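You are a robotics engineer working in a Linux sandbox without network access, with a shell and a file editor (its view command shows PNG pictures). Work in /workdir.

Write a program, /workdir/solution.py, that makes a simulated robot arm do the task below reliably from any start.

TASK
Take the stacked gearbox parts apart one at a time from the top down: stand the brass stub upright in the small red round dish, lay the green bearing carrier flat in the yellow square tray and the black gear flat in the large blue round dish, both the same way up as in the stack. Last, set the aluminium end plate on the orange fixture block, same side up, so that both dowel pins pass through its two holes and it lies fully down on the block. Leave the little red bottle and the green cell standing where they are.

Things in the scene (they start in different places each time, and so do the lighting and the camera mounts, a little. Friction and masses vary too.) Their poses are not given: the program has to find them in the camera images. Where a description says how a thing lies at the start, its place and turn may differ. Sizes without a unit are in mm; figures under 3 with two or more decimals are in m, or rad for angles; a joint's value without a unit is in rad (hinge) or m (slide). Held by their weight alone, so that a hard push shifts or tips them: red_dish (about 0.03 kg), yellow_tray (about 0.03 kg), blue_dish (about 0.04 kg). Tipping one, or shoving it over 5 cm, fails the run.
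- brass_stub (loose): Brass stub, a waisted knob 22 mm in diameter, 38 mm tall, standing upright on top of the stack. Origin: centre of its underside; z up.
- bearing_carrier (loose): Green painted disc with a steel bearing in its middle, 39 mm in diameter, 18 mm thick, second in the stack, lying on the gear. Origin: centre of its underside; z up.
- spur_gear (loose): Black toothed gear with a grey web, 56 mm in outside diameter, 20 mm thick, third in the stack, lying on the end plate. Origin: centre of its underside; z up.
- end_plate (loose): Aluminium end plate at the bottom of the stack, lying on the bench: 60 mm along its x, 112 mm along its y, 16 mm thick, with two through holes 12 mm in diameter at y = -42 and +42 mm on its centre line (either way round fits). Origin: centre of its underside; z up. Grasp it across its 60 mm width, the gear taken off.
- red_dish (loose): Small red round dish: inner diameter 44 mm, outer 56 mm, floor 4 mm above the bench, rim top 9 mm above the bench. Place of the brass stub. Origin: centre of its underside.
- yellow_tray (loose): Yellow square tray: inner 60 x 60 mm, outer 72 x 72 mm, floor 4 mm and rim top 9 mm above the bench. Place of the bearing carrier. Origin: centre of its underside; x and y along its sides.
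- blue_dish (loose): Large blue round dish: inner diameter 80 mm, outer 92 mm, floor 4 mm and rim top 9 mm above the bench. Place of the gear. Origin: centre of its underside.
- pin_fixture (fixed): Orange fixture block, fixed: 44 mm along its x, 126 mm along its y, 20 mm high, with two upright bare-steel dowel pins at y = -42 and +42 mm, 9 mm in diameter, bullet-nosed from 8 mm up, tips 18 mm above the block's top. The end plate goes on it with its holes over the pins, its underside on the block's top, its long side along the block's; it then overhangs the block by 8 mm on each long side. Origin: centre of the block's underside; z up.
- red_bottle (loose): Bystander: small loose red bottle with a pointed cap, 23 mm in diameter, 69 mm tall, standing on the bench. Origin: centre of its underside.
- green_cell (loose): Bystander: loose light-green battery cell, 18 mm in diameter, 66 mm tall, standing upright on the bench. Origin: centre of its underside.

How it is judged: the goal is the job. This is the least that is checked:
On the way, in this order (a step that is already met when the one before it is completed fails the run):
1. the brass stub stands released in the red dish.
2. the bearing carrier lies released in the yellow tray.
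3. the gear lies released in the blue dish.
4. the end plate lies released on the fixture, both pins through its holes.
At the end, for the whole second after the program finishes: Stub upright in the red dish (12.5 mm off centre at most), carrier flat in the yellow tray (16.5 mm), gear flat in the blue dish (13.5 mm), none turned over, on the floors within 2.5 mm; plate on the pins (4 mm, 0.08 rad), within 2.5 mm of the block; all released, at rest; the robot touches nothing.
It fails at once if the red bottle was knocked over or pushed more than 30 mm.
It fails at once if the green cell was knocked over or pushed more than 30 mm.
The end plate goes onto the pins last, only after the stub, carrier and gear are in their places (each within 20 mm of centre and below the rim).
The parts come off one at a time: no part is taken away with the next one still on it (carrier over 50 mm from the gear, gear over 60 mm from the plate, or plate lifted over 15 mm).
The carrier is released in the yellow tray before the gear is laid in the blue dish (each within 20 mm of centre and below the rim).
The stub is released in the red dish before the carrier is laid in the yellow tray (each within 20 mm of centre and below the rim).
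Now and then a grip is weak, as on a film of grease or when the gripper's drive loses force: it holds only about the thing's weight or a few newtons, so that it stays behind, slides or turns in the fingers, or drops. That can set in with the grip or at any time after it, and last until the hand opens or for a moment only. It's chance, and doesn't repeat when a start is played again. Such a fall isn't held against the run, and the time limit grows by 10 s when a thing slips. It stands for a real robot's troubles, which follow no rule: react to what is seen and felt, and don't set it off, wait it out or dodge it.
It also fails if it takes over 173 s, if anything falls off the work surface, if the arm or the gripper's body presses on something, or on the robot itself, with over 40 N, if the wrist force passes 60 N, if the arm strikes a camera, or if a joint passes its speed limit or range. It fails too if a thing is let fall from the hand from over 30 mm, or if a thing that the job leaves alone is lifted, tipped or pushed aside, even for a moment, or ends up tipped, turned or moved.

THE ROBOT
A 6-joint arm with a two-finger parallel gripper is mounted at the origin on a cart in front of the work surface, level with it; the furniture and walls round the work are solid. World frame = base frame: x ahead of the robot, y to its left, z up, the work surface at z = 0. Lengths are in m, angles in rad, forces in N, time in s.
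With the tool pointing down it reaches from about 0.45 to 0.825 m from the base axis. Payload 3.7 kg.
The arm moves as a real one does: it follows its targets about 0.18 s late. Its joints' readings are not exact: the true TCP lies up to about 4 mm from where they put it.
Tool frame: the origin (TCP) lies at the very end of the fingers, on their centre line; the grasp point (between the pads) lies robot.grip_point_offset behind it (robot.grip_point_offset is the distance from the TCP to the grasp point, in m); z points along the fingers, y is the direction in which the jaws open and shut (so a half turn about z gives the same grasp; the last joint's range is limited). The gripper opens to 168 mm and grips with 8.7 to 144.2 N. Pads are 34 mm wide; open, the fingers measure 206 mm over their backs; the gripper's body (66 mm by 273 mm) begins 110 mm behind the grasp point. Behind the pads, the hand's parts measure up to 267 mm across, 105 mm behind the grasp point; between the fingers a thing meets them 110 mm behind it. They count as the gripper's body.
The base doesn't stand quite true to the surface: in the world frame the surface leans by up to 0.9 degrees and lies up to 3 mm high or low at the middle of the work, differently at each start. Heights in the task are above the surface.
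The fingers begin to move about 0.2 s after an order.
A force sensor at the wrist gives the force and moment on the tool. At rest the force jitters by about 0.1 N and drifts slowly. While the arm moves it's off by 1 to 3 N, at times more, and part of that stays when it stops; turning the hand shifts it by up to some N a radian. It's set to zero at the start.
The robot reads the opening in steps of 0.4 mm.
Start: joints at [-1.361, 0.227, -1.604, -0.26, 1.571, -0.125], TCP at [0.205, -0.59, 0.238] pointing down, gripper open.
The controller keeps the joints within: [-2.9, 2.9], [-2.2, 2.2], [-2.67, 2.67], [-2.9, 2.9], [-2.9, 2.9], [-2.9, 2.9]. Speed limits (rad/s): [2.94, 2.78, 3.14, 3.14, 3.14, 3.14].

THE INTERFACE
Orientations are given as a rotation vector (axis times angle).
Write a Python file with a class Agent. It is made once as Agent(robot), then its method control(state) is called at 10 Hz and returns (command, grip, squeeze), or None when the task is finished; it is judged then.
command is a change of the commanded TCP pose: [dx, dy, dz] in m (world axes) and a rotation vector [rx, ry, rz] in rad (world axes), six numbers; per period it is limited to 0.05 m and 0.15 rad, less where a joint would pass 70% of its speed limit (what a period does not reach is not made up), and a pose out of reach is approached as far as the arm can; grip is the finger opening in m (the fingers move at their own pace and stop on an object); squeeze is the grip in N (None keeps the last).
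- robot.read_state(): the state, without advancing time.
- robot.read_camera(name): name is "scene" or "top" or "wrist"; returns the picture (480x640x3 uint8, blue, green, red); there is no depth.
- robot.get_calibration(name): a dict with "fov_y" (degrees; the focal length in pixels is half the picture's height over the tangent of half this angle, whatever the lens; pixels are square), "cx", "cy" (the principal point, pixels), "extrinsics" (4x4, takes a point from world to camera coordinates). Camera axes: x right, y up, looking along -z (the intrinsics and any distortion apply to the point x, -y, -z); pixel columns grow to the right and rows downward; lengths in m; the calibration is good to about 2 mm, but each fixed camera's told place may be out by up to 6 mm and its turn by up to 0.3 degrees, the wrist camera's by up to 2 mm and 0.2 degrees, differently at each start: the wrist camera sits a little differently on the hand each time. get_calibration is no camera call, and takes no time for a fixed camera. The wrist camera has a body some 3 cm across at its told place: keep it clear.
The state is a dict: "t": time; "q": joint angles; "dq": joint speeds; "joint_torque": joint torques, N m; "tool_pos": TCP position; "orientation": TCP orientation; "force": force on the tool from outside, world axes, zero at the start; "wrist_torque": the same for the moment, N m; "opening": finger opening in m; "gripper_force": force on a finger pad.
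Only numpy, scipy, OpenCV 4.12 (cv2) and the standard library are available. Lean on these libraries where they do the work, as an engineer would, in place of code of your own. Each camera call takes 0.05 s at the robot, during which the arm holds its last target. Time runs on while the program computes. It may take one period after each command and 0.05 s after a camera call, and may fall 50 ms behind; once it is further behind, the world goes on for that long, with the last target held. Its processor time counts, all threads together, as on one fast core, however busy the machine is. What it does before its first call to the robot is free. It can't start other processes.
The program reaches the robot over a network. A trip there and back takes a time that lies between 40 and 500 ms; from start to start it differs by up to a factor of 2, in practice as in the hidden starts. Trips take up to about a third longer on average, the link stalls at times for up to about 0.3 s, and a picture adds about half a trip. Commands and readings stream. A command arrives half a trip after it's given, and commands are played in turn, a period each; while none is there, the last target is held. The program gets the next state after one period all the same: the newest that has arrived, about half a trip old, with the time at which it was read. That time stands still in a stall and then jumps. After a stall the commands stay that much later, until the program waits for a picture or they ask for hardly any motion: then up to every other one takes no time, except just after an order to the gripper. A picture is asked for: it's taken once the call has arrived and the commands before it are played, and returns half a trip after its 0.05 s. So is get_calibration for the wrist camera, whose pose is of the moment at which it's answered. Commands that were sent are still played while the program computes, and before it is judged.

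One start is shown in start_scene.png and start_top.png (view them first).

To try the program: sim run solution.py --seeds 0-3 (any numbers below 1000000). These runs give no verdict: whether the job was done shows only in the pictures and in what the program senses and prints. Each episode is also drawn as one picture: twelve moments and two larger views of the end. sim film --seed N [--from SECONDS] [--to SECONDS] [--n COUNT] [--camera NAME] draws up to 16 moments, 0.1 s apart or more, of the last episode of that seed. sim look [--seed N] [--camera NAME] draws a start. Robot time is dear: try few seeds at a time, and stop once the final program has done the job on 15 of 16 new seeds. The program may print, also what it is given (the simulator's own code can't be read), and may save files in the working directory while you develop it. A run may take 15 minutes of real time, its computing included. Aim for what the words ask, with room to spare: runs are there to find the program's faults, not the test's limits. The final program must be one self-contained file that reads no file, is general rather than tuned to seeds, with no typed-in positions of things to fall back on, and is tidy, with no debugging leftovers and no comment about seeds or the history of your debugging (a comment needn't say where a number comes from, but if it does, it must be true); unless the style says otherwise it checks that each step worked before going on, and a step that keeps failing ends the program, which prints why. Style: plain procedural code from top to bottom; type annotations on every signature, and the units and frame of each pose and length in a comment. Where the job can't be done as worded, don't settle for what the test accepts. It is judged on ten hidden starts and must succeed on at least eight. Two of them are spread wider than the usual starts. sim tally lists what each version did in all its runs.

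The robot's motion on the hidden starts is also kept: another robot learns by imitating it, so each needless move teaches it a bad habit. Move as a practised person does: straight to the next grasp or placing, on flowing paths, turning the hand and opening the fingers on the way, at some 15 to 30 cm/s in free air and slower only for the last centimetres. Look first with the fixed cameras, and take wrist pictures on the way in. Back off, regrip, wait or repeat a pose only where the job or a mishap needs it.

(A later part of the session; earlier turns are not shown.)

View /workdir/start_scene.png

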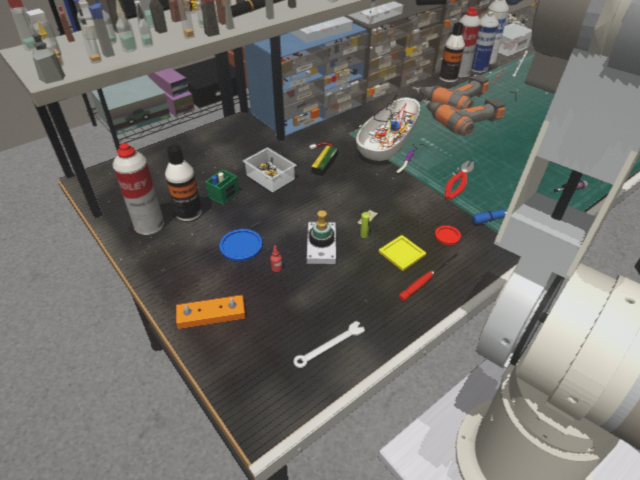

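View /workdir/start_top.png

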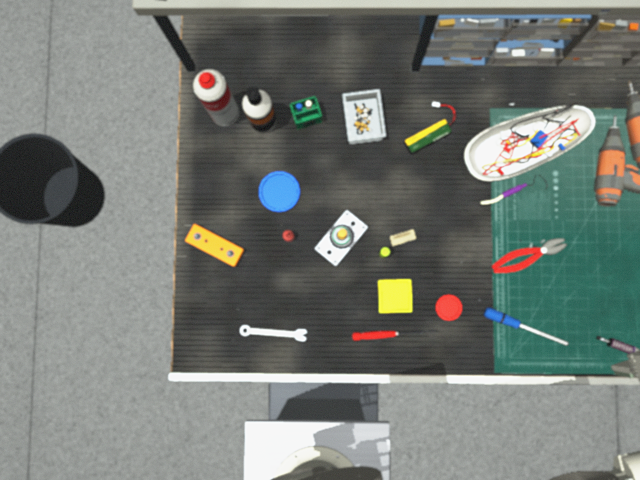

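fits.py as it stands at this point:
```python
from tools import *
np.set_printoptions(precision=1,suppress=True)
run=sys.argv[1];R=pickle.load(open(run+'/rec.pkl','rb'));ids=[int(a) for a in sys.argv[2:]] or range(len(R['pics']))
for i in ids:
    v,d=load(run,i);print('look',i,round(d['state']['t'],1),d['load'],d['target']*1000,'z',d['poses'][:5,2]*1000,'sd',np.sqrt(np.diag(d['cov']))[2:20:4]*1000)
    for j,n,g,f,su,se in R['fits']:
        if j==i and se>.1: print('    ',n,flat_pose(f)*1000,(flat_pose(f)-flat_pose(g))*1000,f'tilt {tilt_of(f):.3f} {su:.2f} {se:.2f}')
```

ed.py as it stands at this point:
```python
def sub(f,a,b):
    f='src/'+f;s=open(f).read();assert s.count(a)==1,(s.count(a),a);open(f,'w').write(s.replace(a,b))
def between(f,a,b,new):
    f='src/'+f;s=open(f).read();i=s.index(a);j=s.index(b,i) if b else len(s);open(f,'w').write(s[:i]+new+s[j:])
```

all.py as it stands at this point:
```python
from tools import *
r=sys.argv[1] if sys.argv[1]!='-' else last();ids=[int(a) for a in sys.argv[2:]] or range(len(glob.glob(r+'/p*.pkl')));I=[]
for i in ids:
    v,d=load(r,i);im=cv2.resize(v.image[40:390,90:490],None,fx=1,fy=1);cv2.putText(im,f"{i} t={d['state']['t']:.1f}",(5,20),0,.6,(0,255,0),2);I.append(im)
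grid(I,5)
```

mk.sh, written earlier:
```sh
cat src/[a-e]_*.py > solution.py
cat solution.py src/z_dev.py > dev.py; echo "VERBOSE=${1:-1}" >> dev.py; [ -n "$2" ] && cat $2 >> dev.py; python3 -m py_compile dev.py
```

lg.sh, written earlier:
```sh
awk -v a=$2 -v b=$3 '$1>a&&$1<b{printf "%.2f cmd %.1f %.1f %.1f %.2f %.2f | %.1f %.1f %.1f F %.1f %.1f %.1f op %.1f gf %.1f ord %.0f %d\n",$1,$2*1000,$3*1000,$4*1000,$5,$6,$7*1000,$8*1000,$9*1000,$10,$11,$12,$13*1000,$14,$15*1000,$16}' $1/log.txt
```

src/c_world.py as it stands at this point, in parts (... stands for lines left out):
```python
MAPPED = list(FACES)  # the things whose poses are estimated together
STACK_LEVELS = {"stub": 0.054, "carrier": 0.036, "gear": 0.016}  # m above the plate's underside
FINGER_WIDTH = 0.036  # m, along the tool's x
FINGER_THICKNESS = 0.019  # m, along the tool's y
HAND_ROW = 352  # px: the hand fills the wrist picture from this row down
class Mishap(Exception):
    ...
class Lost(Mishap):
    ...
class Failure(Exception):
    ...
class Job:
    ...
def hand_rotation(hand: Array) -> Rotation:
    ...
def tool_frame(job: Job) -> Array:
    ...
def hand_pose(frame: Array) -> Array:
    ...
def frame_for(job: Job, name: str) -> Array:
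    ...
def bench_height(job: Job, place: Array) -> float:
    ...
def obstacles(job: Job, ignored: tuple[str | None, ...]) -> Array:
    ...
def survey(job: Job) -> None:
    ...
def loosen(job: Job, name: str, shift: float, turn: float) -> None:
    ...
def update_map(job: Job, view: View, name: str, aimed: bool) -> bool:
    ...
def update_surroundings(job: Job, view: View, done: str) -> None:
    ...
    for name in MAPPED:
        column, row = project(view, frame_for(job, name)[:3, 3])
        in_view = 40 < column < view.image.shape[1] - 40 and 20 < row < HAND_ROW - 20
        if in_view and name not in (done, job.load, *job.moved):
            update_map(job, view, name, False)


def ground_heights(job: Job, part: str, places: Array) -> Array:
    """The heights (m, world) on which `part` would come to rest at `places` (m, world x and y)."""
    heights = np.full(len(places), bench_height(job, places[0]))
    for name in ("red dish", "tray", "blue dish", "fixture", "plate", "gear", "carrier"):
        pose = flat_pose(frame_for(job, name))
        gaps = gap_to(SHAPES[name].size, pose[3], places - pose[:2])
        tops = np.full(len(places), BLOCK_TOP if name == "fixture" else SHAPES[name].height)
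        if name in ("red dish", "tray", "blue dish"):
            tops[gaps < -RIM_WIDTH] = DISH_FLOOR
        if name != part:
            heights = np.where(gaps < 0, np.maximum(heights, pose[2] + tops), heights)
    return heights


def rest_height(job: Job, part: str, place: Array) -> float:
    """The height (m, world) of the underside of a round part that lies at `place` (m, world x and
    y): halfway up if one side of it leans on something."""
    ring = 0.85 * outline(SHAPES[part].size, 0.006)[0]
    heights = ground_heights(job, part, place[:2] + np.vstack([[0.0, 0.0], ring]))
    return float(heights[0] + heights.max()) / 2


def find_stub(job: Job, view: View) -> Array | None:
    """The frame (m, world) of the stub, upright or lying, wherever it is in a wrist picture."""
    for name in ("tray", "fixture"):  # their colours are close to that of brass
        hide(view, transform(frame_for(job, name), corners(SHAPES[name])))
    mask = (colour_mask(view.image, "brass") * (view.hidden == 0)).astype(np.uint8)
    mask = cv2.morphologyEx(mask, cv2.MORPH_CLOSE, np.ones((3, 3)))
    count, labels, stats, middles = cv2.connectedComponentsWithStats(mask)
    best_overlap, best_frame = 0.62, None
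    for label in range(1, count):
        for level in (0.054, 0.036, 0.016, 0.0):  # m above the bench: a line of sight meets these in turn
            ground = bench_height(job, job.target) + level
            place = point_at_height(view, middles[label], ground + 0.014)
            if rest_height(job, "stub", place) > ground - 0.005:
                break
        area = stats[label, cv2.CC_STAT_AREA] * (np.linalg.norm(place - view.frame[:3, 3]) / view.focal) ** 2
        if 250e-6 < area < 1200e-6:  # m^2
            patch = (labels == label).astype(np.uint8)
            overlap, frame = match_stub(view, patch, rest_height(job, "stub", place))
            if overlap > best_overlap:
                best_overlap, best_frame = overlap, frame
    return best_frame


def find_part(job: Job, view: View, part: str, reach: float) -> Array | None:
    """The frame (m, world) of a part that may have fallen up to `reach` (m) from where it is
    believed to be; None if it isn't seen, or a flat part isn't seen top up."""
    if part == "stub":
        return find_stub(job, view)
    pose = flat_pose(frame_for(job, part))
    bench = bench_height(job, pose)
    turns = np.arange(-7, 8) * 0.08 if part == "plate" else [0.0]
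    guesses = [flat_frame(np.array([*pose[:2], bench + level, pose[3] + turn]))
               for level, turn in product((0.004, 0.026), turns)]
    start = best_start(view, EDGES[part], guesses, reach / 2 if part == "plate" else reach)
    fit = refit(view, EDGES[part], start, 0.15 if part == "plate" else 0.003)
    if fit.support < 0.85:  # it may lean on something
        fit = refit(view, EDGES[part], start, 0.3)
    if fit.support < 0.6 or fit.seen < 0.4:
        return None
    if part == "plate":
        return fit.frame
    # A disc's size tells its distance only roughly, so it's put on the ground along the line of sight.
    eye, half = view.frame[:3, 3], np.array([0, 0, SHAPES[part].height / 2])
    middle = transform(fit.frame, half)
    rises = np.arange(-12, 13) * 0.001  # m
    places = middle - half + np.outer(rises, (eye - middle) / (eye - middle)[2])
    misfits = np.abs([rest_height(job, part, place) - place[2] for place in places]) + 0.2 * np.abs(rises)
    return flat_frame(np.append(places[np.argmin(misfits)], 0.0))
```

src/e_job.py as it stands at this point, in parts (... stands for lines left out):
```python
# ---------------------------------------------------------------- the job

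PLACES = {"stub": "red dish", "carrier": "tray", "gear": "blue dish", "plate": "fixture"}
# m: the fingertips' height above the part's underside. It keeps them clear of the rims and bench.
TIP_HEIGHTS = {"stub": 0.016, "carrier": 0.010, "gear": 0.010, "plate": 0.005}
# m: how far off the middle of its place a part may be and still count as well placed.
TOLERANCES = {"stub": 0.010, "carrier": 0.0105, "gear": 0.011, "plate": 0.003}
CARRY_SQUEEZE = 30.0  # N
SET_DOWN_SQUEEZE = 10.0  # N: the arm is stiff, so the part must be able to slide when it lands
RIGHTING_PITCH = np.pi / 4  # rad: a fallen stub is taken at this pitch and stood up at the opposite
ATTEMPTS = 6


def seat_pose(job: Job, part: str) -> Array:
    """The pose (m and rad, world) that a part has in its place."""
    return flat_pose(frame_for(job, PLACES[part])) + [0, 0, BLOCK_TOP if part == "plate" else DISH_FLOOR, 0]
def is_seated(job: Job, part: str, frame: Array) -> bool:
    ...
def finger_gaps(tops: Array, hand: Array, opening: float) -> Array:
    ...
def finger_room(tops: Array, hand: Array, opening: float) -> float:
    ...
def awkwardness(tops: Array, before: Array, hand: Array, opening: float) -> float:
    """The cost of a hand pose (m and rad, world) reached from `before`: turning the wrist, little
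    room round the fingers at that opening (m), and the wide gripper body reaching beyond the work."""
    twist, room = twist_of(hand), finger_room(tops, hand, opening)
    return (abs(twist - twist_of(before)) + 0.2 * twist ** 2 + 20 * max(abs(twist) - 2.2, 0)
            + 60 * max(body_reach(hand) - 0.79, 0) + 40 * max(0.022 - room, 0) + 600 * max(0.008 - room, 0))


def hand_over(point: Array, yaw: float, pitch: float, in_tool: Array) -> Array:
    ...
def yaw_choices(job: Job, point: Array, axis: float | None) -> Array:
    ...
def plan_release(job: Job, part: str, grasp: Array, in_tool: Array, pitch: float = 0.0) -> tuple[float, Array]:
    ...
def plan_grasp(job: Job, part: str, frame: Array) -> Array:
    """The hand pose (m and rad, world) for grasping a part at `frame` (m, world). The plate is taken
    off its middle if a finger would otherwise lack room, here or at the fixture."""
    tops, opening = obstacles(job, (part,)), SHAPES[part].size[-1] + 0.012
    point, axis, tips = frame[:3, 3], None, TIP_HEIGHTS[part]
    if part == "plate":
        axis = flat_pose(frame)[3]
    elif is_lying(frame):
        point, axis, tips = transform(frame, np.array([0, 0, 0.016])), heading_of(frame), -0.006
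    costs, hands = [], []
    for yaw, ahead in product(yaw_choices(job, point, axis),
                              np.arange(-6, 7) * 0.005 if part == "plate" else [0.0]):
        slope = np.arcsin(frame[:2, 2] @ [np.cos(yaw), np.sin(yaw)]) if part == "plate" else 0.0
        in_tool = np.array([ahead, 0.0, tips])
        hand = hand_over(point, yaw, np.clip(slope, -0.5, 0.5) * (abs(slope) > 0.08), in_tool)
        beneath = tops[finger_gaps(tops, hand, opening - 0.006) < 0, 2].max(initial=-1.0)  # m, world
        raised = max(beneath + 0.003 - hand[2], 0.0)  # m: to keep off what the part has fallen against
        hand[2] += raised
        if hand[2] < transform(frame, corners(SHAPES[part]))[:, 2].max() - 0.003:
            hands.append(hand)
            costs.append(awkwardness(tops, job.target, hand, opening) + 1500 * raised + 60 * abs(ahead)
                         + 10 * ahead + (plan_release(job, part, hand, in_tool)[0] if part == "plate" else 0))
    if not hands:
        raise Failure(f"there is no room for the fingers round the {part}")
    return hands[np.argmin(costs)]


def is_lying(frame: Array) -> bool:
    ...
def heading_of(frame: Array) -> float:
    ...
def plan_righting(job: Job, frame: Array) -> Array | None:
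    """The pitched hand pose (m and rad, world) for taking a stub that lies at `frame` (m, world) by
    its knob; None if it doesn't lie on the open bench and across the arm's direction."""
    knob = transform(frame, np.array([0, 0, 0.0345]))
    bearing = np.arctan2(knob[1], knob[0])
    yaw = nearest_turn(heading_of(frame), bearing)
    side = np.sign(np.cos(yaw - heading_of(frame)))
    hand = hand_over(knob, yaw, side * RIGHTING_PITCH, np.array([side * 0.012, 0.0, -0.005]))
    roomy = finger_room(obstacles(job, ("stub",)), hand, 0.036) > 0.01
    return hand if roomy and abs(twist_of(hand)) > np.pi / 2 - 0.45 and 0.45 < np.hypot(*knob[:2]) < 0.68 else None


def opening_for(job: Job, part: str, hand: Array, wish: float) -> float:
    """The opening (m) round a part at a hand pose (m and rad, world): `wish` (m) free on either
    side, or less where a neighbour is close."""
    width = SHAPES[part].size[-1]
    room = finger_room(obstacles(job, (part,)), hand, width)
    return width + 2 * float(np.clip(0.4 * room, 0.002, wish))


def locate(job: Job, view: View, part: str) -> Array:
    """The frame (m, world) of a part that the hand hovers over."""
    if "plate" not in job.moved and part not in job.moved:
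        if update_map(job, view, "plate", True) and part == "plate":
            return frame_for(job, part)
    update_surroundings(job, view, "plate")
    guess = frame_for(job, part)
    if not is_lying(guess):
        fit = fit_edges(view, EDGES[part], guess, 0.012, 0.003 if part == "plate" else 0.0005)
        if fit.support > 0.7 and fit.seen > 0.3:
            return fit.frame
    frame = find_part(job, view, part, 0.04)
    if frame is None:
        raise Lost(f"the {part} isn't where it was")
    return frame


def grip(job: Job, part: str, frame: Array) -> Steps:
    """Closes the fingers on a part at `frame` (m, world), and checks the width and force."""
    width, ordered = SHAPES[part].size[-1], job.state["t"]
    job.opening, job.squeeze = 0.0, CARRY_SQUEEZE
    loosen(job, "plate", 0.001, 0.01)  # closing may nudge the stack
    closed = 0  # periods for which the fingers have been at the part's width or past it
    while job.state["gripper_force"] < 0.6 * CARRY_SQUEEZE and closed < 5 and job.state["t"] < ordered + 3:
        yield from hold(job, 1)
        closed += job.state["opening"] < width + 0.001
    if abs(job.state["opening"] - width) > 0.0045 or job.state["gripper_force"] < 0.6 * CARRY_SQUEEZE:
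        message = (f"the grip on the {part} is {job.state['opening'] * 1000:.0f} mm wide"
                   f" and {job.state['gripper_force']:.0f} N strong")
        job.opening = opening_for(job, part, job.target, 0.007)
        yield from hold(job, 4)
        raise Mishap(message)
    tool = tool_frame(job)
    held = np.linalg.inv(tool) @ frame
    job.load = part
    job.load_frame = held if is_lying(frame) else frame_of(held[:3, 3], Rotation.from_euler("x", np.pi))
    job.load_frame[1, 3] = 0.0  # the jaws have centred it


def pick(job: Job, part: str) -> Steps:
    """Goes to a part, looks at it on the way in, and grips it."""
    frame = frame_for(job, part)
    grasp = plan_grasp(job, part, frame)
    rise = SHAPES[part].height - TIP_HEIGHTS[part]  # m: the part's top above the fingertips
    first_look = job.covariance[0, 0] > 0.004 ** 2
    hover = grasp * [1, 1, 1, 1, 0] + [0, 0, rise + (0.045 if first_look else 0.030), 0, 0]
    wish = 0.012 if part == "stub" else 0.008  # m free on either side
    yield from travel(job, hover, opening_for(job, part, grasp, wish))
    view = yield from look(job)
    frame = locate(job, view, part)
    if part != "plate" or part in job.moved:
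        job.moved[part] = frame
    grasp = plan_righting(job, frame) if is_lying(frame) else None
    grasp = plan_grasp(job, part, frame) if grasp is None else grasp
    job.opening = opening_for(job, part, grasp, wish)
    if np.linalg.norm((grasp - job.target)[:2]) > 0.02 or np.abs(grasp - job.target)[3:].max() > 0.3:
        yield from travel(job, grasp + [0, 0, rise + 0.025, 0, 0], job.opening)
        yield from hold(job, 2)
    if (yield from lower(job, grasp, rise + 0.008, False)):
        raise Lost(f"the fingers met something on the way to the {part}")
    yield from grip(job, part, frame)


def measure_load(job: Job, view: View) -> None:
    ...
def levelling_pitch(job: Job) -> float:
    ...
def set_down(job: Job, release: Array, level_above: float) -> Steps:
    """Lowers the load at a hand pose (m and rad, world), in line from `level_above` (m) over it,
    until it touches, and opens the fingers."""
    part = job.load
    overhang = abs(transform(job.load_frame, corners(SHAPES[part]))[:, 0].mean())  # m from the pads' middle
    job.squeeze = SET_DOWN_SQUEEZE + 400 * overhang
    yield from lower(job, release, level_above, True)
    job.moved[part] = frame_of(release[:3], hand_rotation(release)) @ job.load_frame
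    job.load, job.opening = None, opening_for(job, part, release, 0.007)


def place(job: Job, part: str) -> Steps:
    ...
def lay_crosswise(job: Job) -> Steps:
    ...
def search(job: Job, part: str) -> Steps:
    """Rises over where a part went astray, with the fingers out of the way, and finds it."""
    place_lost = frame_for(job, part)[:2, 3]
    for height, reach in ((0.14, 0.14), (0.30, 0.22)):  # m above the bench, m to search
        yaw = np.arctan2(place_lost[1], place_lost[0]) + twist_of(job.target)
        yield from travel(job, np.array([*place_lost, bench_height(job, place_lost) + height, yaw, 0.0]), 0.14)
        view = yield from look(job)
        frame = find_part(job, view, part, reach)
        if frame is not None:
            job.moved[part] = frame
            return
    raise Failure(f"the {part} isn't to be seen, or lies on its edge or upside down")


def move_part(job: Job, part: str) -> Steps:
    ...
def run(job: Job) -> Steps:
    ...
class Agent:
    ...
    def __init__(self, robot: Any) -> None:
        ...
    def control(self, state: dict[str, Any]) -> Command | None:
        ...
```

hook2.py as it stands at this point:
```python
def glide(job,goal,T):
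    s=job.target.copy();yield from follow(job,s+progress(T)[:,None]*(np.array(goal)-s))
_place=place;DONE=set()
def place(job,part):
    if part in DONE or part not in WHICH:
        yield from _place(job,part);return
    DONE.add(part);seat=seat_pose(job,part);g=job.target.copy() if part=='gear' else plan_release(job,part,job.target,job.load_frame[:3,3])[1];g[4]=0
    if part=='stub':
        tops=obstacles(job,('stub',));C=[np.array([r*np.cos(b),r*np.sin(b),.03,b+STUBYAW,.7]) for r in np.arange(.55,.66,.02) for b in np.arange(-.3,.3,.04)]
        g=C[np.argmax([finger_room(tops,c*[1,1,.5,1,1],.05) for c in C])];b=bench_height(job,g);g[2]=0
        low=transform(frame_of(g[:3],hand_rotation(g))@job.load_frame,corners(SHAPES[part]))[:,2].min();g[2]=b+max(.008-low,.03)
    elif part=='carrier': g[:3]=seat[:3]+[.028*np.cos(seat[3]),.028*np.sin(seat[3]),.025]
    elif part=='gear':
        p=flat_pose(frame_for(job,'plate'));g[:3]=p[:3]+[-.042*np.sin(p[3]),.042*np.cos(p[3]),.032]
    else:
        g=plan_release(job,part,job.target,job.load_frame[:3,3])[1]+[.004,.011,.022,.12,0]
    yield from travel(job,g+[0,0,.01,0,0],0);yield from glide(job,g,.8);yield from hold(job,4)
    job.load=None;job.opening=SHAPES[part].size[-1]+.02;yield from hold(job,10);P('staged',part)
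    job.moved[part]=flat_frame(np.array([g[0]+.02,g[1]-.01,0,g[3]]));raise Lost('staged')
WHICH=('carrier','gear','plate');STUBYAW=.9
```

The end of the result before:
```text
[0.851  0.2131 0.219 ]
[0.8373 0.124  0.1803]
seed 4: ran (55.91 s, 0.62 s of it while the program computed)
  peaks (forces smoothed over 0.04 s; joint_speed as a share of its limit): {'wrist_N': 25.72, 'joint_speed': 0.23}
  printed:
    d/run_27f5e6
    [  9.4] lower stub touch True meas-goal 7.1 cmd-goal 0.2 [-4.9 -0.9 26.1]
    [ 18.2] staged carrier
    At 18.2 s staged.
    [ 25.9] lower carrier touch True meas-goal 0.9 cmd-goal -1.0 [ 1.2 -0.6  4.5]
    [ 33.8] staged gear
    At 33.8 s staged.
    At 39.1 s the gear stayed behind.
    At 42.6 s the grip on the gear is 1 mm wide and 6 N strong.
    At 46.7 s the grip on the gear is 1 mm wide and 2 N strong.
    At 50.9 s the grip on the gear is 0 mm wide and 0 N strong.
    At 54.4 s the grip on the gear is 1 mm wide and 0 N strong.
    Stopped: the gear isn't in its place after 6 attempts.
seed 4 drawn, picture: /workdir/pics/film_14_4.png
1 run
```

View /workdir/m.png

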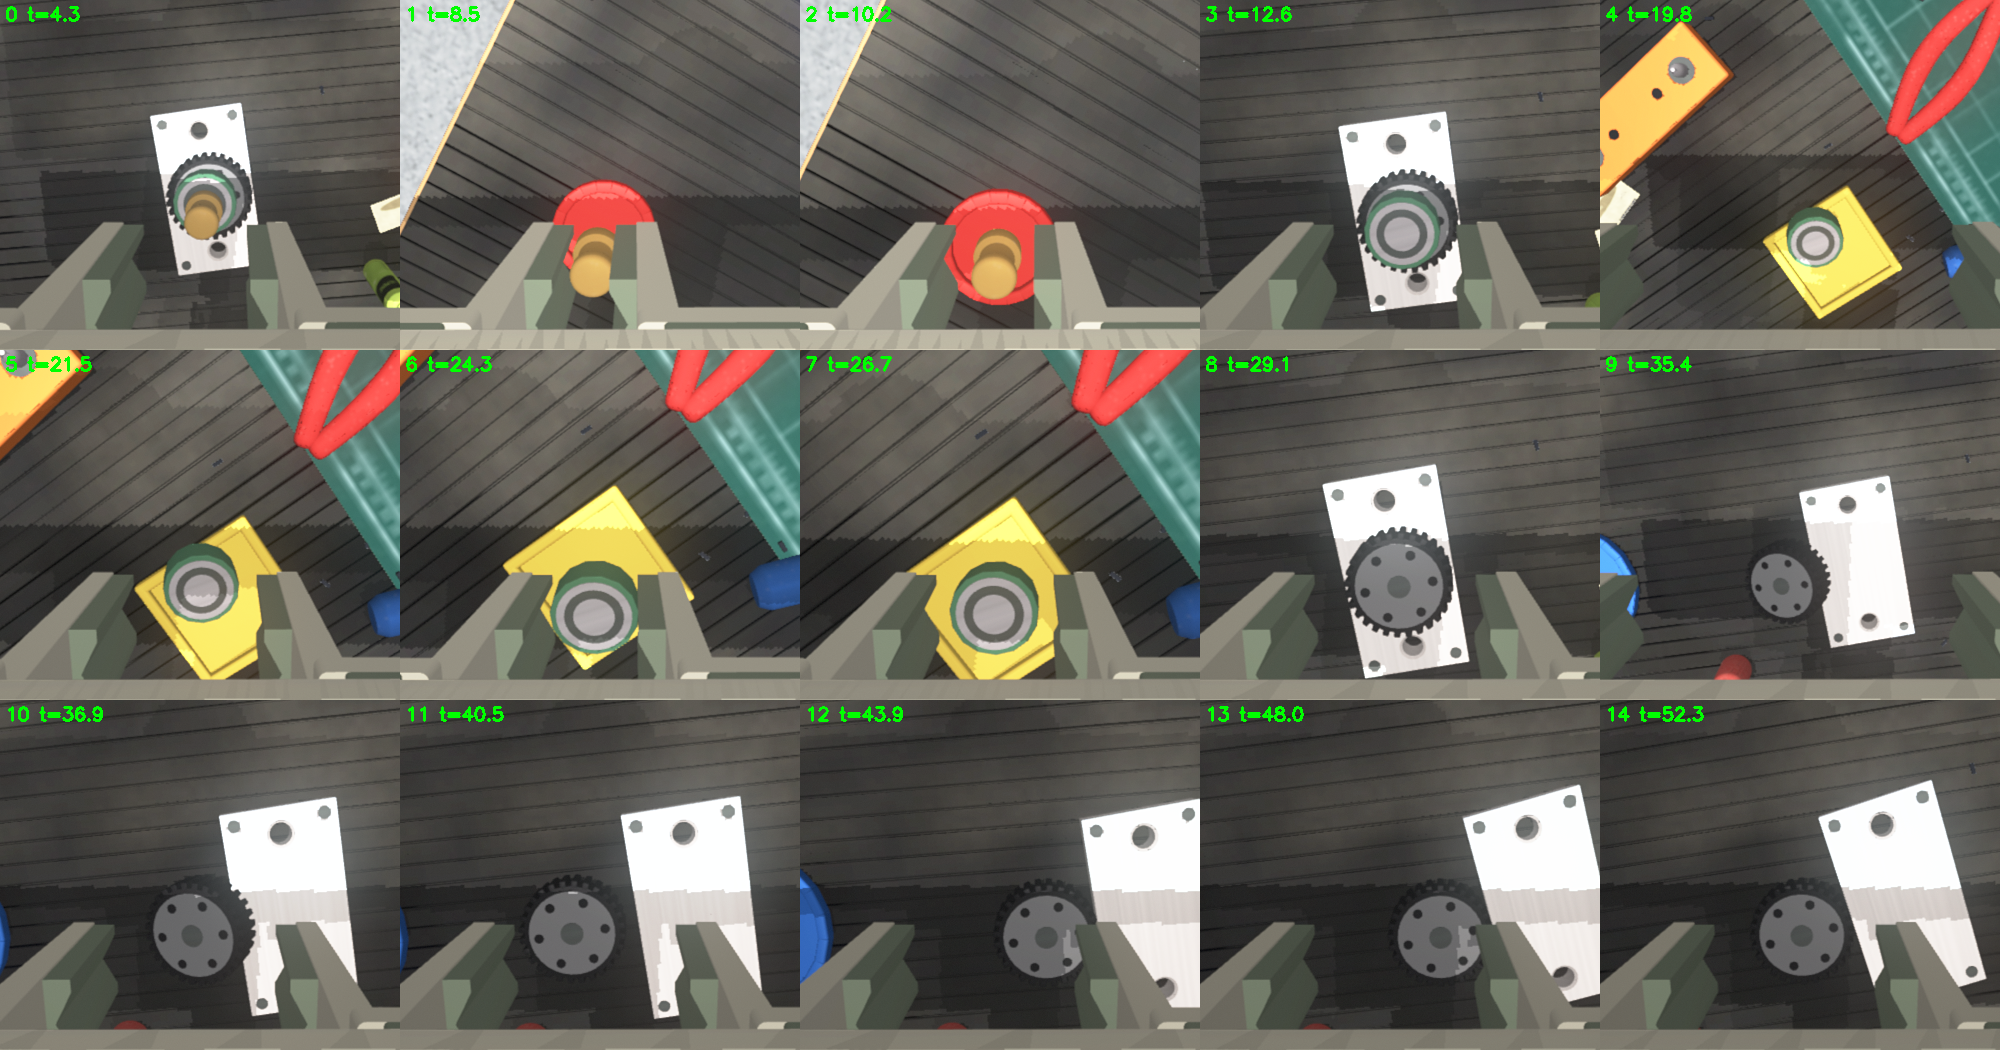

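```bash
cd /workdir; python3 fits.py d/run_27f5e6 0 1 2 9 10 11 12 13; sh lg.sh d/run_27f5e6 5.3 10 | awk 'NR%2'; sh lg.sh d/run_27f5e6 37.5 43 | awk 'NR%3==0'
```

```text
look 0 4.3 None [579.7 -45.4 138.2 -78.3   0. ] z [ 0.  0.  0.  0. -0.] sd [4.1 5.4 5.2 4.8 4.9]
     plate [582.2 -46.4   0.3  62.3] [ 2.5 -1.   0.2 11.1] tilt 0.002 0.95 0.82
     cell [ 515.3 -159.9   -2.2    2.3] [ 5.9  0.8 -2.4 -0. ] tilt 0.000 0.62 0.43
     stub [582.3 -46.2  54.   61.7] [ 0.1  0.2 -0.2  2.4] tilt 0.003 1.00 1.00
look 1 8.5 stub [398.1 230.8  57.  525.3   0. ] z [0.2 0.2 0.2 0.2 0.2] sd [1.4 4.2 3.8 2.9 3. ]
     stub [398.6 229.   40.1 523.4] [ 0.2 -0.3 -0.3 -0. ] tilt 0.001 1.00 0.33
     red dish [396.4 227.2  -0.2   2.3] [-1.2 -3.2 -0.4  0. ] tilt 0.000 1.00 0.42
look 2 10.2 None [396.9 228.   20.3 525.3   0. ] z [0.2 0.1 0.2 0.2 0.2] sd [1.4 2.2 3.7 2.1 2.7]
     stub [394.6 225.8   0.1 520.4] [-2.  -1.6 -4.  -4.8] tilt 0.004 1.00 1.00
look 9 35.4 None [ 600.1  -15.4  138.1 -124.5    0. ] z [0.4 0.8 0.6 0.4 0.1] sd [0.6 2.  1.6 1.5 1.1]
     gear [ 572.2    8.    -8.6 -108.1] [ -3.    0.9 -12.9   0.1] tilt 0.001 0.39 0.39
     gear [ 569.5    9.2  -17.5 -108.3] [-2.6  1.2 -8.9 -0.3] tilt 0.001 0.44 0.44
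     gear [578.1  -1.9  11.1 -95.8] [ 2.9 -9.   6.7 12.4] tilt 0.356 1.00 1.00
     gear [578.1  -1.9  11.2 -96.7] [ 0.  -0.   0.1 -0.9] tilt 0.354 1.00 1.00
look 10 36.9 None [578.3   1.2  62.6 -95.9  -2.4] z [0.4 0.8 0.6 0.4 0.1] sd [0.6 2.  1.6 1.5 1.1]
     gear [578.4   5.4   8.5  -0.4] [ 1.   3.5 -0.  -0.4] tilt 0.001 0.38 0.38
     gear [574.9   7.   -3.3   0.1] [-2.5  1.1 -7.6  0.1] tilt 0.001 0.32 0.32
     gear [572.6   7.7 -11.2   0.1] [-2.3  0.7 -7.9  0.1] tilt 0.001 0.38 0.38
     gear [579.   -1.7  10.3   6.5] [ 1.5 -7.6  5.9  6.5] tilt 0.357 1.00 1.00
     gear [578.9  -1.7  10.3   5.7] [-0.   0.   0.  -0.8] tilt 0.355 1.00 1.00
look 11 40.5 None [578.6   1.9  57.9 -96.3   0. ] z [0.4 0.8 0.6 0.4 0.1] sd [0.6 2.  1.6 1.5 1.1]
     gear [581.4  15.7   8.    0.1] [ 2.9 13.9 -0.6  0.1] tilt 0.000 1.00 1.00
look 12 43.9 None [581.4  15.7  58.5 -72.5   0. ] z [0.4 0.8 0.6 0.4 0.1] sd [0.6 2.  1.6 1.5 1.1]
     gear [576.1  20.2   8.    0.1] [-5.3  4.4 -0.1 -0. ] tilt 0.000 0.11 0.11
     gear [576.3  -7.4   1.4   0. ] [-1.1  0.8 -3.  -0.1] tilt 0.001 1.00 0.80
     gear [576.3  -7.4   1.3   0. ] [-0. -0. -0. -0.] tilt 0.001 1.00 0.80
look 13 48.0 None [ 578.5   -7.5   59.5 -112.4    0. ] z [0.4 0.8 0.6 0.4 0.1] sd [0.6 2.  1.6 1.5 1.1]
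     gear [572.5 -27.7   1.4  -0. ] [-0.  -0.3 -3.  -0. ] tilt 0.001 1.00 0.83
     gear [572.5 -27.7   1.3  -0.1] [-0.  -0.  -0.1 -0.1] tilt 0.001 1.00 0.83
5.38 cmd 582.3 -46.2 70.0 -0.08 0.00 | 581.9 -46.4 77.5 F 0.7 0.4 -0.1 op 46.0 gf 0.0 ord 0 30
5.58 cmd 582.3 -46.2 70.0 -0.08 0.00 | 582.1 -46.4 70.5 F 1.6 -0.2 -0.7 op 46.0 gf 0.0 ord 0 30
5.78 cmd 582.3 -46.2 70.0 -0.08 0.00 | 582.8 -46.6 70.7 F 1.6 -0.0 -0.1 op 22.8 gf 0.0 ord 0 30
5.96 cmd 582.3 -46.2 81.1 -0.08 0.00 | 582.9 -46.6 70.6 F 0.1 0.2 4.9 op 19.1 gf 30.1 ord 0 30
6.18 cmd 581.0 -44.2 96.8 -0.08 0.00 | 583.0 -46.6 70.5 F 0.1 0.2 6.5 op 19.1 gf 30.1 ord 0 30
6.38 cmd 565.5 -20.9 97.8 -0.02 0.00 | 580.3 -46.1 72.9 F 1.5 -0.7 -2.4 op 19.1 gf 30.0 ord 0 30
6.58 cmd 535.8 23.8 97.8 0.07 0.00 | 582.3 -46.3 91.7 F 1.8 -0.8 0.6 op 19.1 gf 30.0 ord 0 30
6.77 cmd 504.8 70.4 97.0 0.18 0.00 | 574.6 -34.8 97.6 F 2.4 -1.5 -1.1 op 19.1 gf 30.0 ord 0 30
6.97 cmd 473.8 117.0 88.8 0.28 0.00 | 549.8 1.8 96.7 F 4.2 -1.4 0.1 op 19.1 gf 30.0 ord 0 30
7.17 cmd 442.7 163.7 76.8 0.38 0.00 | 520.5 47.3 97.5 F 1.1 -0.6 0.1 op 19.1 gf 30.0 ord 0 30
7.37 cmd 413.7 207.4 65.0 0.47 0.00 | 492.5 90.3 94.4 F 2.3 -0.9 -0.1 op 19.1 gf 30.0 ord 0 30
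7.58 cmd 399.2 229.1 57.5 0.52 0.00 | 460.3 138.6 83.5 F 1.4 -0.2 1.0 op 19.1 gf 30.0 ord 0 30
7.78 cmd 398.1 230.8 56.8 0.53 0.00 | 430.0 184.4 72.2 F 2.6 -1.2 0.3 op 19.1 gf 30.0 ord 0 30
7.97 cmd 398.1 230.8 56.8 0.53 0.00 | 407.0 217.5 62.0 F 1.4 2.3 -1.0 op 19.1 gf 30.0 ord 0 30
8.57 cmd 397.2 228.7 48.0 0.53 0.00 | 398.6 229.9 56.8 F 2.2 0.1 -0.7 op 19.1 gf 30.0 ord 0 10
8.78 cmd 396.9 228.0 33.2 0.53 0.00 | 398.4 230.2 56.7 F 2.5 -0.0 -0.1 op 19.8 gf 10.2 ord 0 10
8.96 cmd 396.9 228.0 24.2 0.53 0.00 | 398.3 230.0 52.8 F 2.9 0.4 0.4 op 18.7 gf 10.2 ord 0 10
9.18 cmd 396.9 228.0 22.0 0.53 0.00 | 396.6 227.8 37.3 F 1.4 0.2 0.2 op 18.7 gf 10.2 ord 0 10
9.38 cmd 396.9 228.0 21.2 0.53 0.00 | 398.4 228.1 28.1 F -2.9 -0.3 25.8 op 19.1 gf 10.9 ord 36 10
9.57 cmd 396.9 228.0 21.2 0.53 0.00 | 398.8 228.4 23.9 F -2.5 -1.4 25.2 op 19.4 gf 10.9 ord 36 10
9.76 cmd 396.9 228.0 23.1 0.53 0.00 | 399.0 228.6 22.7 F -2.8 -0.7 25.1 op 19.4 gf 11.0 ord 36 10
37.72 cmd 578.6 1.9 19.4 -0.09 0.00 | 577.4 2.1 41.0 F 1.8 -0.0 0.6 op 72.2 gf 0.0 ord 0 30
38.04 cmd 578.6 1.9 19.4 -0.09 0.00 | 576.8 2.2 20.1 F 1.2 -0.2 -1.1 op 72.2 gf 0.0 ord 0 30
38.33 cmd 578.6 1.9 19.4 -0.09 0.00 | 578.1 1.9 18.5 F 1.0 -1.0 3.4 op 55.4 gf 11.1 ord 0 30
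38.65 cmd 578.7 4.2 42.4 -0.09 0.00 | 578.8 1.5 19.1 F -0.8 -1.6 13.4 op 51.6 gf 26.2 ord 0 30
38.94 cmd 579.9 23.8 56.9 -0.06 0.00 | 577.9 1.2 22.8 F 1.1 -4.7 8.1 op 43.8 gf 25.9 ord 0 30
39.23 cmd 579.5 17.4 58.7 -0.07 0.00 | 578.0 8.5 43.3 F 0.8 -0.4 -0.7 op 25.1 gf 20.8 ord 72 30
39.54 cmd 578.6 1.9 59.4 -0.10 0.00 | 579.2 24.3 55.3 F 1.3 0.2 -0.8 op 24.3 gf 20.8 ord 72 30
39.84 cmd 578.6 1.9 59.4 -0.10 0.00 | 579.4 13.3 57.8 F 1.5 0.9 0.4 op 51.2 gf 0.0 ord 72 30
40.58 cmd 580.1 9.2 48.9 -0.08 0.00 | 577.8 2.2 57.9 F 1.8 -0.4 -0.0 op 72.2 gf 0.0 ord 72 30
40.87 cmd 581.5 15.7 26.0 -0.07 0.00 | 578.3 2.3 57.7 F 1.6 -1.1 0.5 op 72.2 gf 0.0 ord 72 30
41.17 cmd 581.5 15.7 19.4 -0.07 0.00 | 580.3 14.0 39.7 F 1.6 0.7 0.6 op 72.2 gf 0.0 ord 0 30
41.45 cmd 581.5 15.7 19.4 -0.07 0.00 | 579.8 15.9 21.2 F 1.6 -0.3 -0.9 op 72.2 gf 0.0 ord 0 30
41.77 cmd 581.5 15.7 19.4 -0.07 0.00 | 581.2 15.8 20.3 F 1.7 -0.6 0.3 op 50.1 gf 0.0 ord 0 30
42.07 cmd 581.5 15.7 19.4 -0.07 0.00 | 581.9 15.6 20.8 F 0.8 -1.5 12.0 op 5.2 gf 5.8 ord 0 30
42.38 cmd 581.5 15.7 19.4 -0.07 0.00 | 581.9 15.6 20.8 F 0.8 -1.8 11.9 op 0.4 gf 5.8 ord 70 30
42.67 cmd 581.5 15.7 32.2 -0.07 0.00 | 581.9 16.0 20.8 F 1.7 2.3 12.2 op 5.6 gf 5.8 ord 70 30
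42.98 cmd 581.5 15.7 59.4 -0.07 0.00 | 581.5 16.7 20.9 F 2.8 2.0 5.1 op 50.9 gf 2.7 ord 72 30
```

```bash
cd /workdir; python3 - <<'E'
from ed import *
between('c_world.py','def ground_heights','def find_stub','''def rest_height(job: Job, part: str, place: Array) -> float:
    """The height (m, world) on which a round part would rest flat at `place` (m, world x and y)."""
    points = place[:2] + np.vstack([[0.0, 0.0], 0.7 * outline(SHAPES[part].size, 0.01)[0]])
    heights = [bench_height(job, place)]
    for name in {"red dish", "tray", "blue dish", "fixture", "plate", "gear", "carrier"} - {part}:
        pose = flat_pose(frame_for(job, name))
        gaps = gap_to(SHAPES[name].size, pose[3], points - pose[:2])
        if name in ("red dish", "tray", "blue dish") and gaps.max() < -RIM_WIDTH:
            heights.append(pose[2] + DISH_FLOOR)
        elif gaps.min() < 0:
            heights.append(pose[2] + (BLOCK_TOP if name == "fixture" else SHAPES[name].height))
    return max(heights)


''')
between('c_world.py','    fit = refit(view, EDGES[part], start, 0.15 if',None,'''    fit = refit(view, EDGES[part], start, 0.003)
    flat = part != "plate" and fit.support > 0.85
    if not flat:  # it may lean on something
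        fit = refit(view, EDGES[part], start, 0.3)
    if fit.support < 0.6 or fit.seen < 0.4:
        return None
    if not flat:
        return fit.frame
    # A disc's size tells its distance only roughly, so it's put on the ground along the line of sight.
    sight = view.frame[:3, 3] - fit.frame[:3, 3]
    rises = np.arange(-6, 7) * 0.001  # m
    places = fit.frame[:3, 3] + np.outer(rises, sight / sight[2])
    misfits = np.abs([rest_height(job, part, place) - place[2] for place in places])
    return flat_frame(np.append(places[np.argmin(misfits)], 0.0)) if misfits.min() < 0.001 else fit.frame
''')
between('e_job.py','def locate','def grip','''def update_scene(job: Job, view: View) -> bool:
    """Corrects the map by a picture taken with an empty hand; returns whether that found the plate
    on the bench near by."""
    near = np.linalg.norm(frame_for(job, "plate")[:2, 3] - job.target[:2]) < 0.09
    found = near and "plate" not in job.moved and update_map(job, view, "plate", True)
    update_surroundings(job, view, "plate")
    return found


def locate(job: Job, view: View, part: str) -> Array:
    """The frame (m, world) of a part that the hand hovers over."""
    if update_scene(job, view) and part == "plate":
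        return frame_for(job, part)
    if part in STACK_LEVELS and part not in job.moved:
        fit = fit_edges(view, EDGES[part], frame_for(job, part), 0.012, 0.0005)
        if fit.support > 0.7 and fit.seen > 0.3:
            return fit.frame
    frame = find_part(job, view, part, 0.04)
    if frame is None:
        raise Lost(f"the {part} isn't where it was")
    return frame


''')
sub('e_job.py','''        view = yield from look(job)
        frame = find_part(job, view, part, reach)''','''        view = yield from look(job)
        update_scene(job, view)
        frame = find_part(job, view, part, reach)''')
between('e_job.py','CARRY_SQUEEZE = ','RIGHTING_PITCH','''SQUEEZE = 12.0  # N: ample for these weights; the arm is stiff, so a part must slide if it lands hard
''')
between('e_job.py','def grip','def pick','''def grip(job: Job, part: str, frame: Array) -> Steps:
    """Closes the fingers on a part at `frame` (m, world), and checks the width and force."""
    width, ordered = SHAPES[part].size[-1], job.state["t"]
    middle = transform(frame, np.array([0, 0, SHAPES[part].height / 2]))  # m, world
    job.opening, job.squeeze = 0.0, SQUEEZE + 200 * np.linalg.norm(middle[:2] - job.target[:2])
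    loosen(job, "plate", 0.001, 0.01)  # closing may nudge the stack
    closed = 0  # periods for which the fingers have been at the part's width or past it
    while job.state["gripper_force"] < 0.8 * job.squeeze and closed < 5 and job.state["t"] < ordered + 3:
        yield from hold(job, 1)
        closed += job.state["opening"] < width + 0.001
    if abs(job.state["opening"] - width) > 0.0045 or job.state["gripper_force"] < 0.8 * job.squeeze:
        message = (f"the grip on the {part} is {job.state['opening'] * 1000:.0f} mm wide"
                   f" and {job.state['gripper_force']:.0f} N strong")
        job.opening = opening_for(job, part, job.target, 0.007)
        yield from hold(job, 4)
        raise Mishap(message)
    held = np.linalg.inv(tool_frame(job)) @ frame
    job.load = part
    job.load_frame = held if is_lying(frame) else frame_of(held[:3, 3], Rotation.from_euler("x", np.pi))
    job.load_frame[1, 3] = 0.0  # the jaws have centred it


''')
sub('e_job.py','''    overhang = abs(transform(job.load_frame, corners(SHAPES[part]))[:, 0].mean())  # m from the pads' middle
    job.squeeze = SET_DOWN_SQUEEZE + 400 * overhang
''','')
between('e_job.py','        slope = np.arcsin','    if not hands','''        pitch, roll = np.arcsin(Rotation.from_euler("z", -yaw).apply(frame[:3, 2])[:2]) * (not is_lying(frame))
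        in_tool = np.array([ahead, 0.0, tips])
        hand = hand_over(point, yaw, np.clip(pitch, -0.5, 0.5) * (part == "plate" and abs(pitch) > 0.08), in_tool)
        cost = awkwardness(tops, job.target, hand, opening) + 15 * abs(roll) + 60 * abs(ahead) + 10 * ahead
        beneath = tops[finger_gaps(tops, hand, opening - 0.006) < 0, 2].max(initial=-1.0)  # m, world
        raised = max(beneath + 0.003 - hand[2], 0.0)  # m: to keep off what the part has fallen against
        hand[2] += raised
        if hand[2] < transform(frame, np.array([0, 0, SHAPES[part].height]))[2] + 0.011 * is_lying(frame) - 0.003:
            hands.append(hand)
            costs.append(cost + 1500 * raised + (plan_release(job, part, hand, in_tool)[0] if part == "plate" else 0))
''')
sub('e_job.py','max(0.008 - room, 0))','np.clip(0.008 - room, 0, 0.02))')
E
sed -i "s/WHICH=('carrier',/WHICH=(/" hook2.py
sh mk.sh 0 hook2.py; sim run dev.py --seeds 4,9;for r in $(ls -td d/run_* | head -2); do python3 all.py $r $(seq 7 $(($(ls $r/p*.pkl | wc -l)-1))); mv m.png m_$(basename $r).png; done; python3 -c "
import cv2,glob,numpy as np,os
F=glob.glob('m_run_*.png');print(F);cv2.imwrite('m.png',np.vstack([cv2.imread(f) for f in F]));[os.remove(f) for f in F]"
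```

View /workdir/m.png

```text
seed 4: ran (47.43 s, 1.2 s of it while the program computed)
  peaks (forces smoothed over 0.04 s; joint_speed as a share of its limit): {'wrist_N': 25.39, 'joint_speed': 0.44}
  printed:
    d/run_3a8643
    [  9.9] lower stub touch True meas-goal 0.6 cmd-goal -1.3 [-2.3 -1.4 10.2]
    [ 18.4] lower carrier touch True meas-goal 1.7 cmd-goal -0.0 [-1.1  1.2 11. ]
    [ 26.3] staged gear
    At 26.3 s staged.
    [ 34.6] lower gear touch True meas-goal 4.3 cmd-goal 0.0 [ 0.8 -1.   4.3]
    [ 43.8] staged plate
    At 43.8 s staged.
    Stopped: there is no room for the fingers round the plate.
seed 9: stopped at 48.93 s: the force at the wrist passed 60 N (48.93 s, 1.7 s of it while the program computed)
  peaks (forces smoothed over 0.04 s; joint_speed as a share of its limit): {'wrist_N': 62.04, 'joint_speed': 0.49}
  printed:
    d/run_07cb7f
    [  9.8] lower stub touch True meas-goal 0.6 cmd-goal -1.1 [-0.8 -0.4  6.3]
    [ 18.3] lower carrier touch True meas-goal 0.7 cmd-goal -1.0 [-0.8  1.4  7.1]
    [ 26.8] staged gear
    At 26.8 s staged.
    [ 35.3] lower gear touch True meas-goal 0.2 cmd-goal -1.5 [-1.5 -0.6  4.9]
    [ 44.1] staged plate
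    At 44.1 s staged.
seed 4 drawn, picture: /workdir/pics/film_16_4.png
seed 9 drawn, picture: /workdir/pics/film_16_9.png
2 run
['m_run_3a8643.png', 'm_run_07cb7f.png']
```

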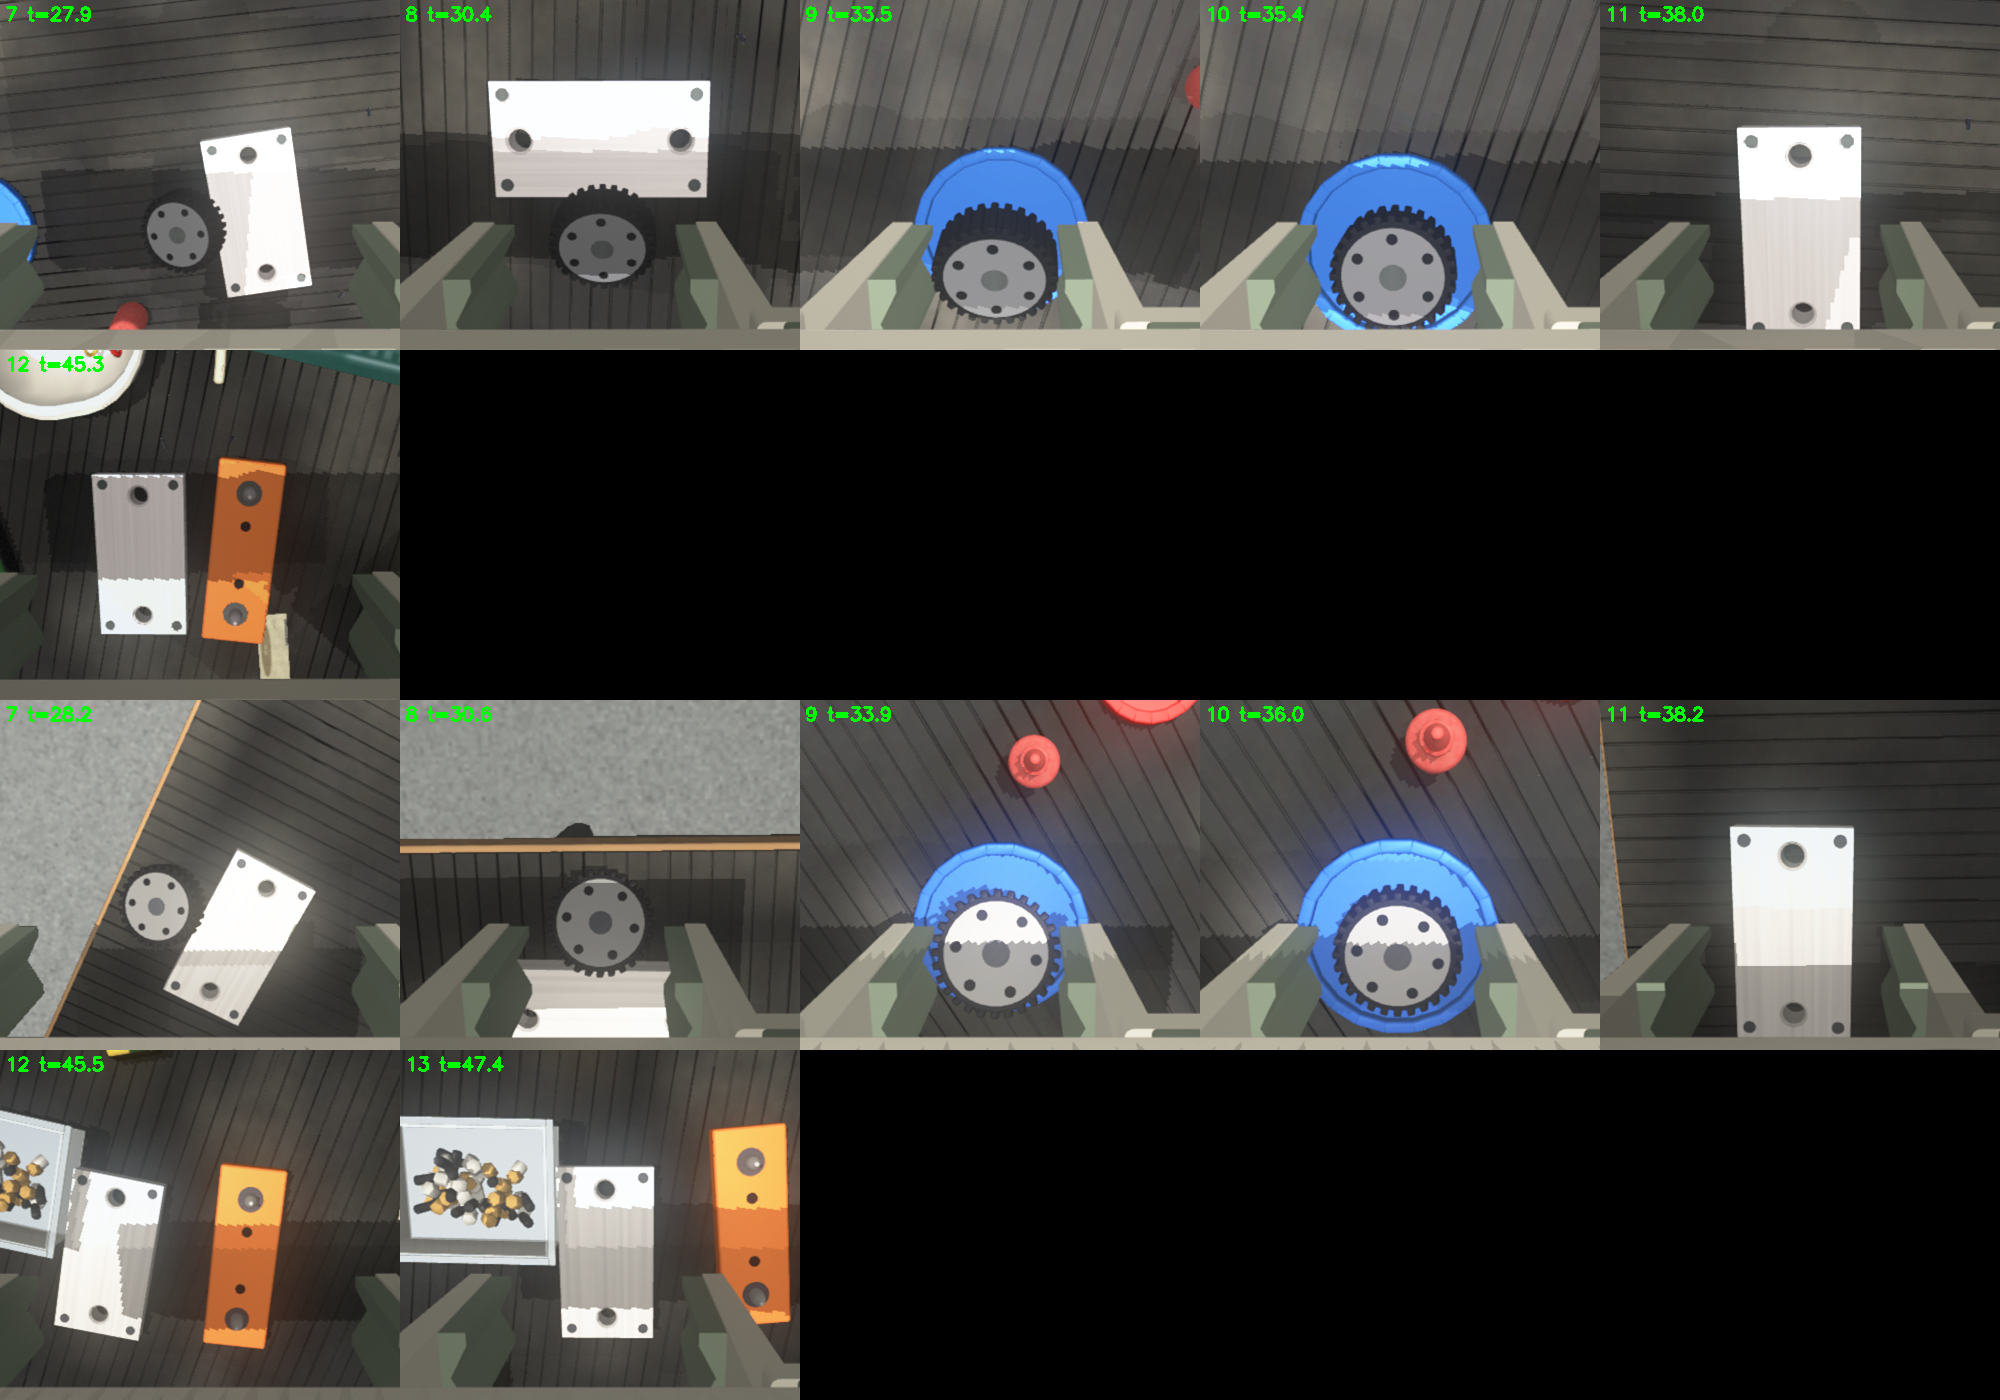

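```bash
cd /workdir; sim film --seed 9 --from 43.0 --to 44.3 --n 12 --camera wrist
```

```text
picture: /workdir/pics/part_1_9.png
```

View /workdir/pics/part_1_9.png

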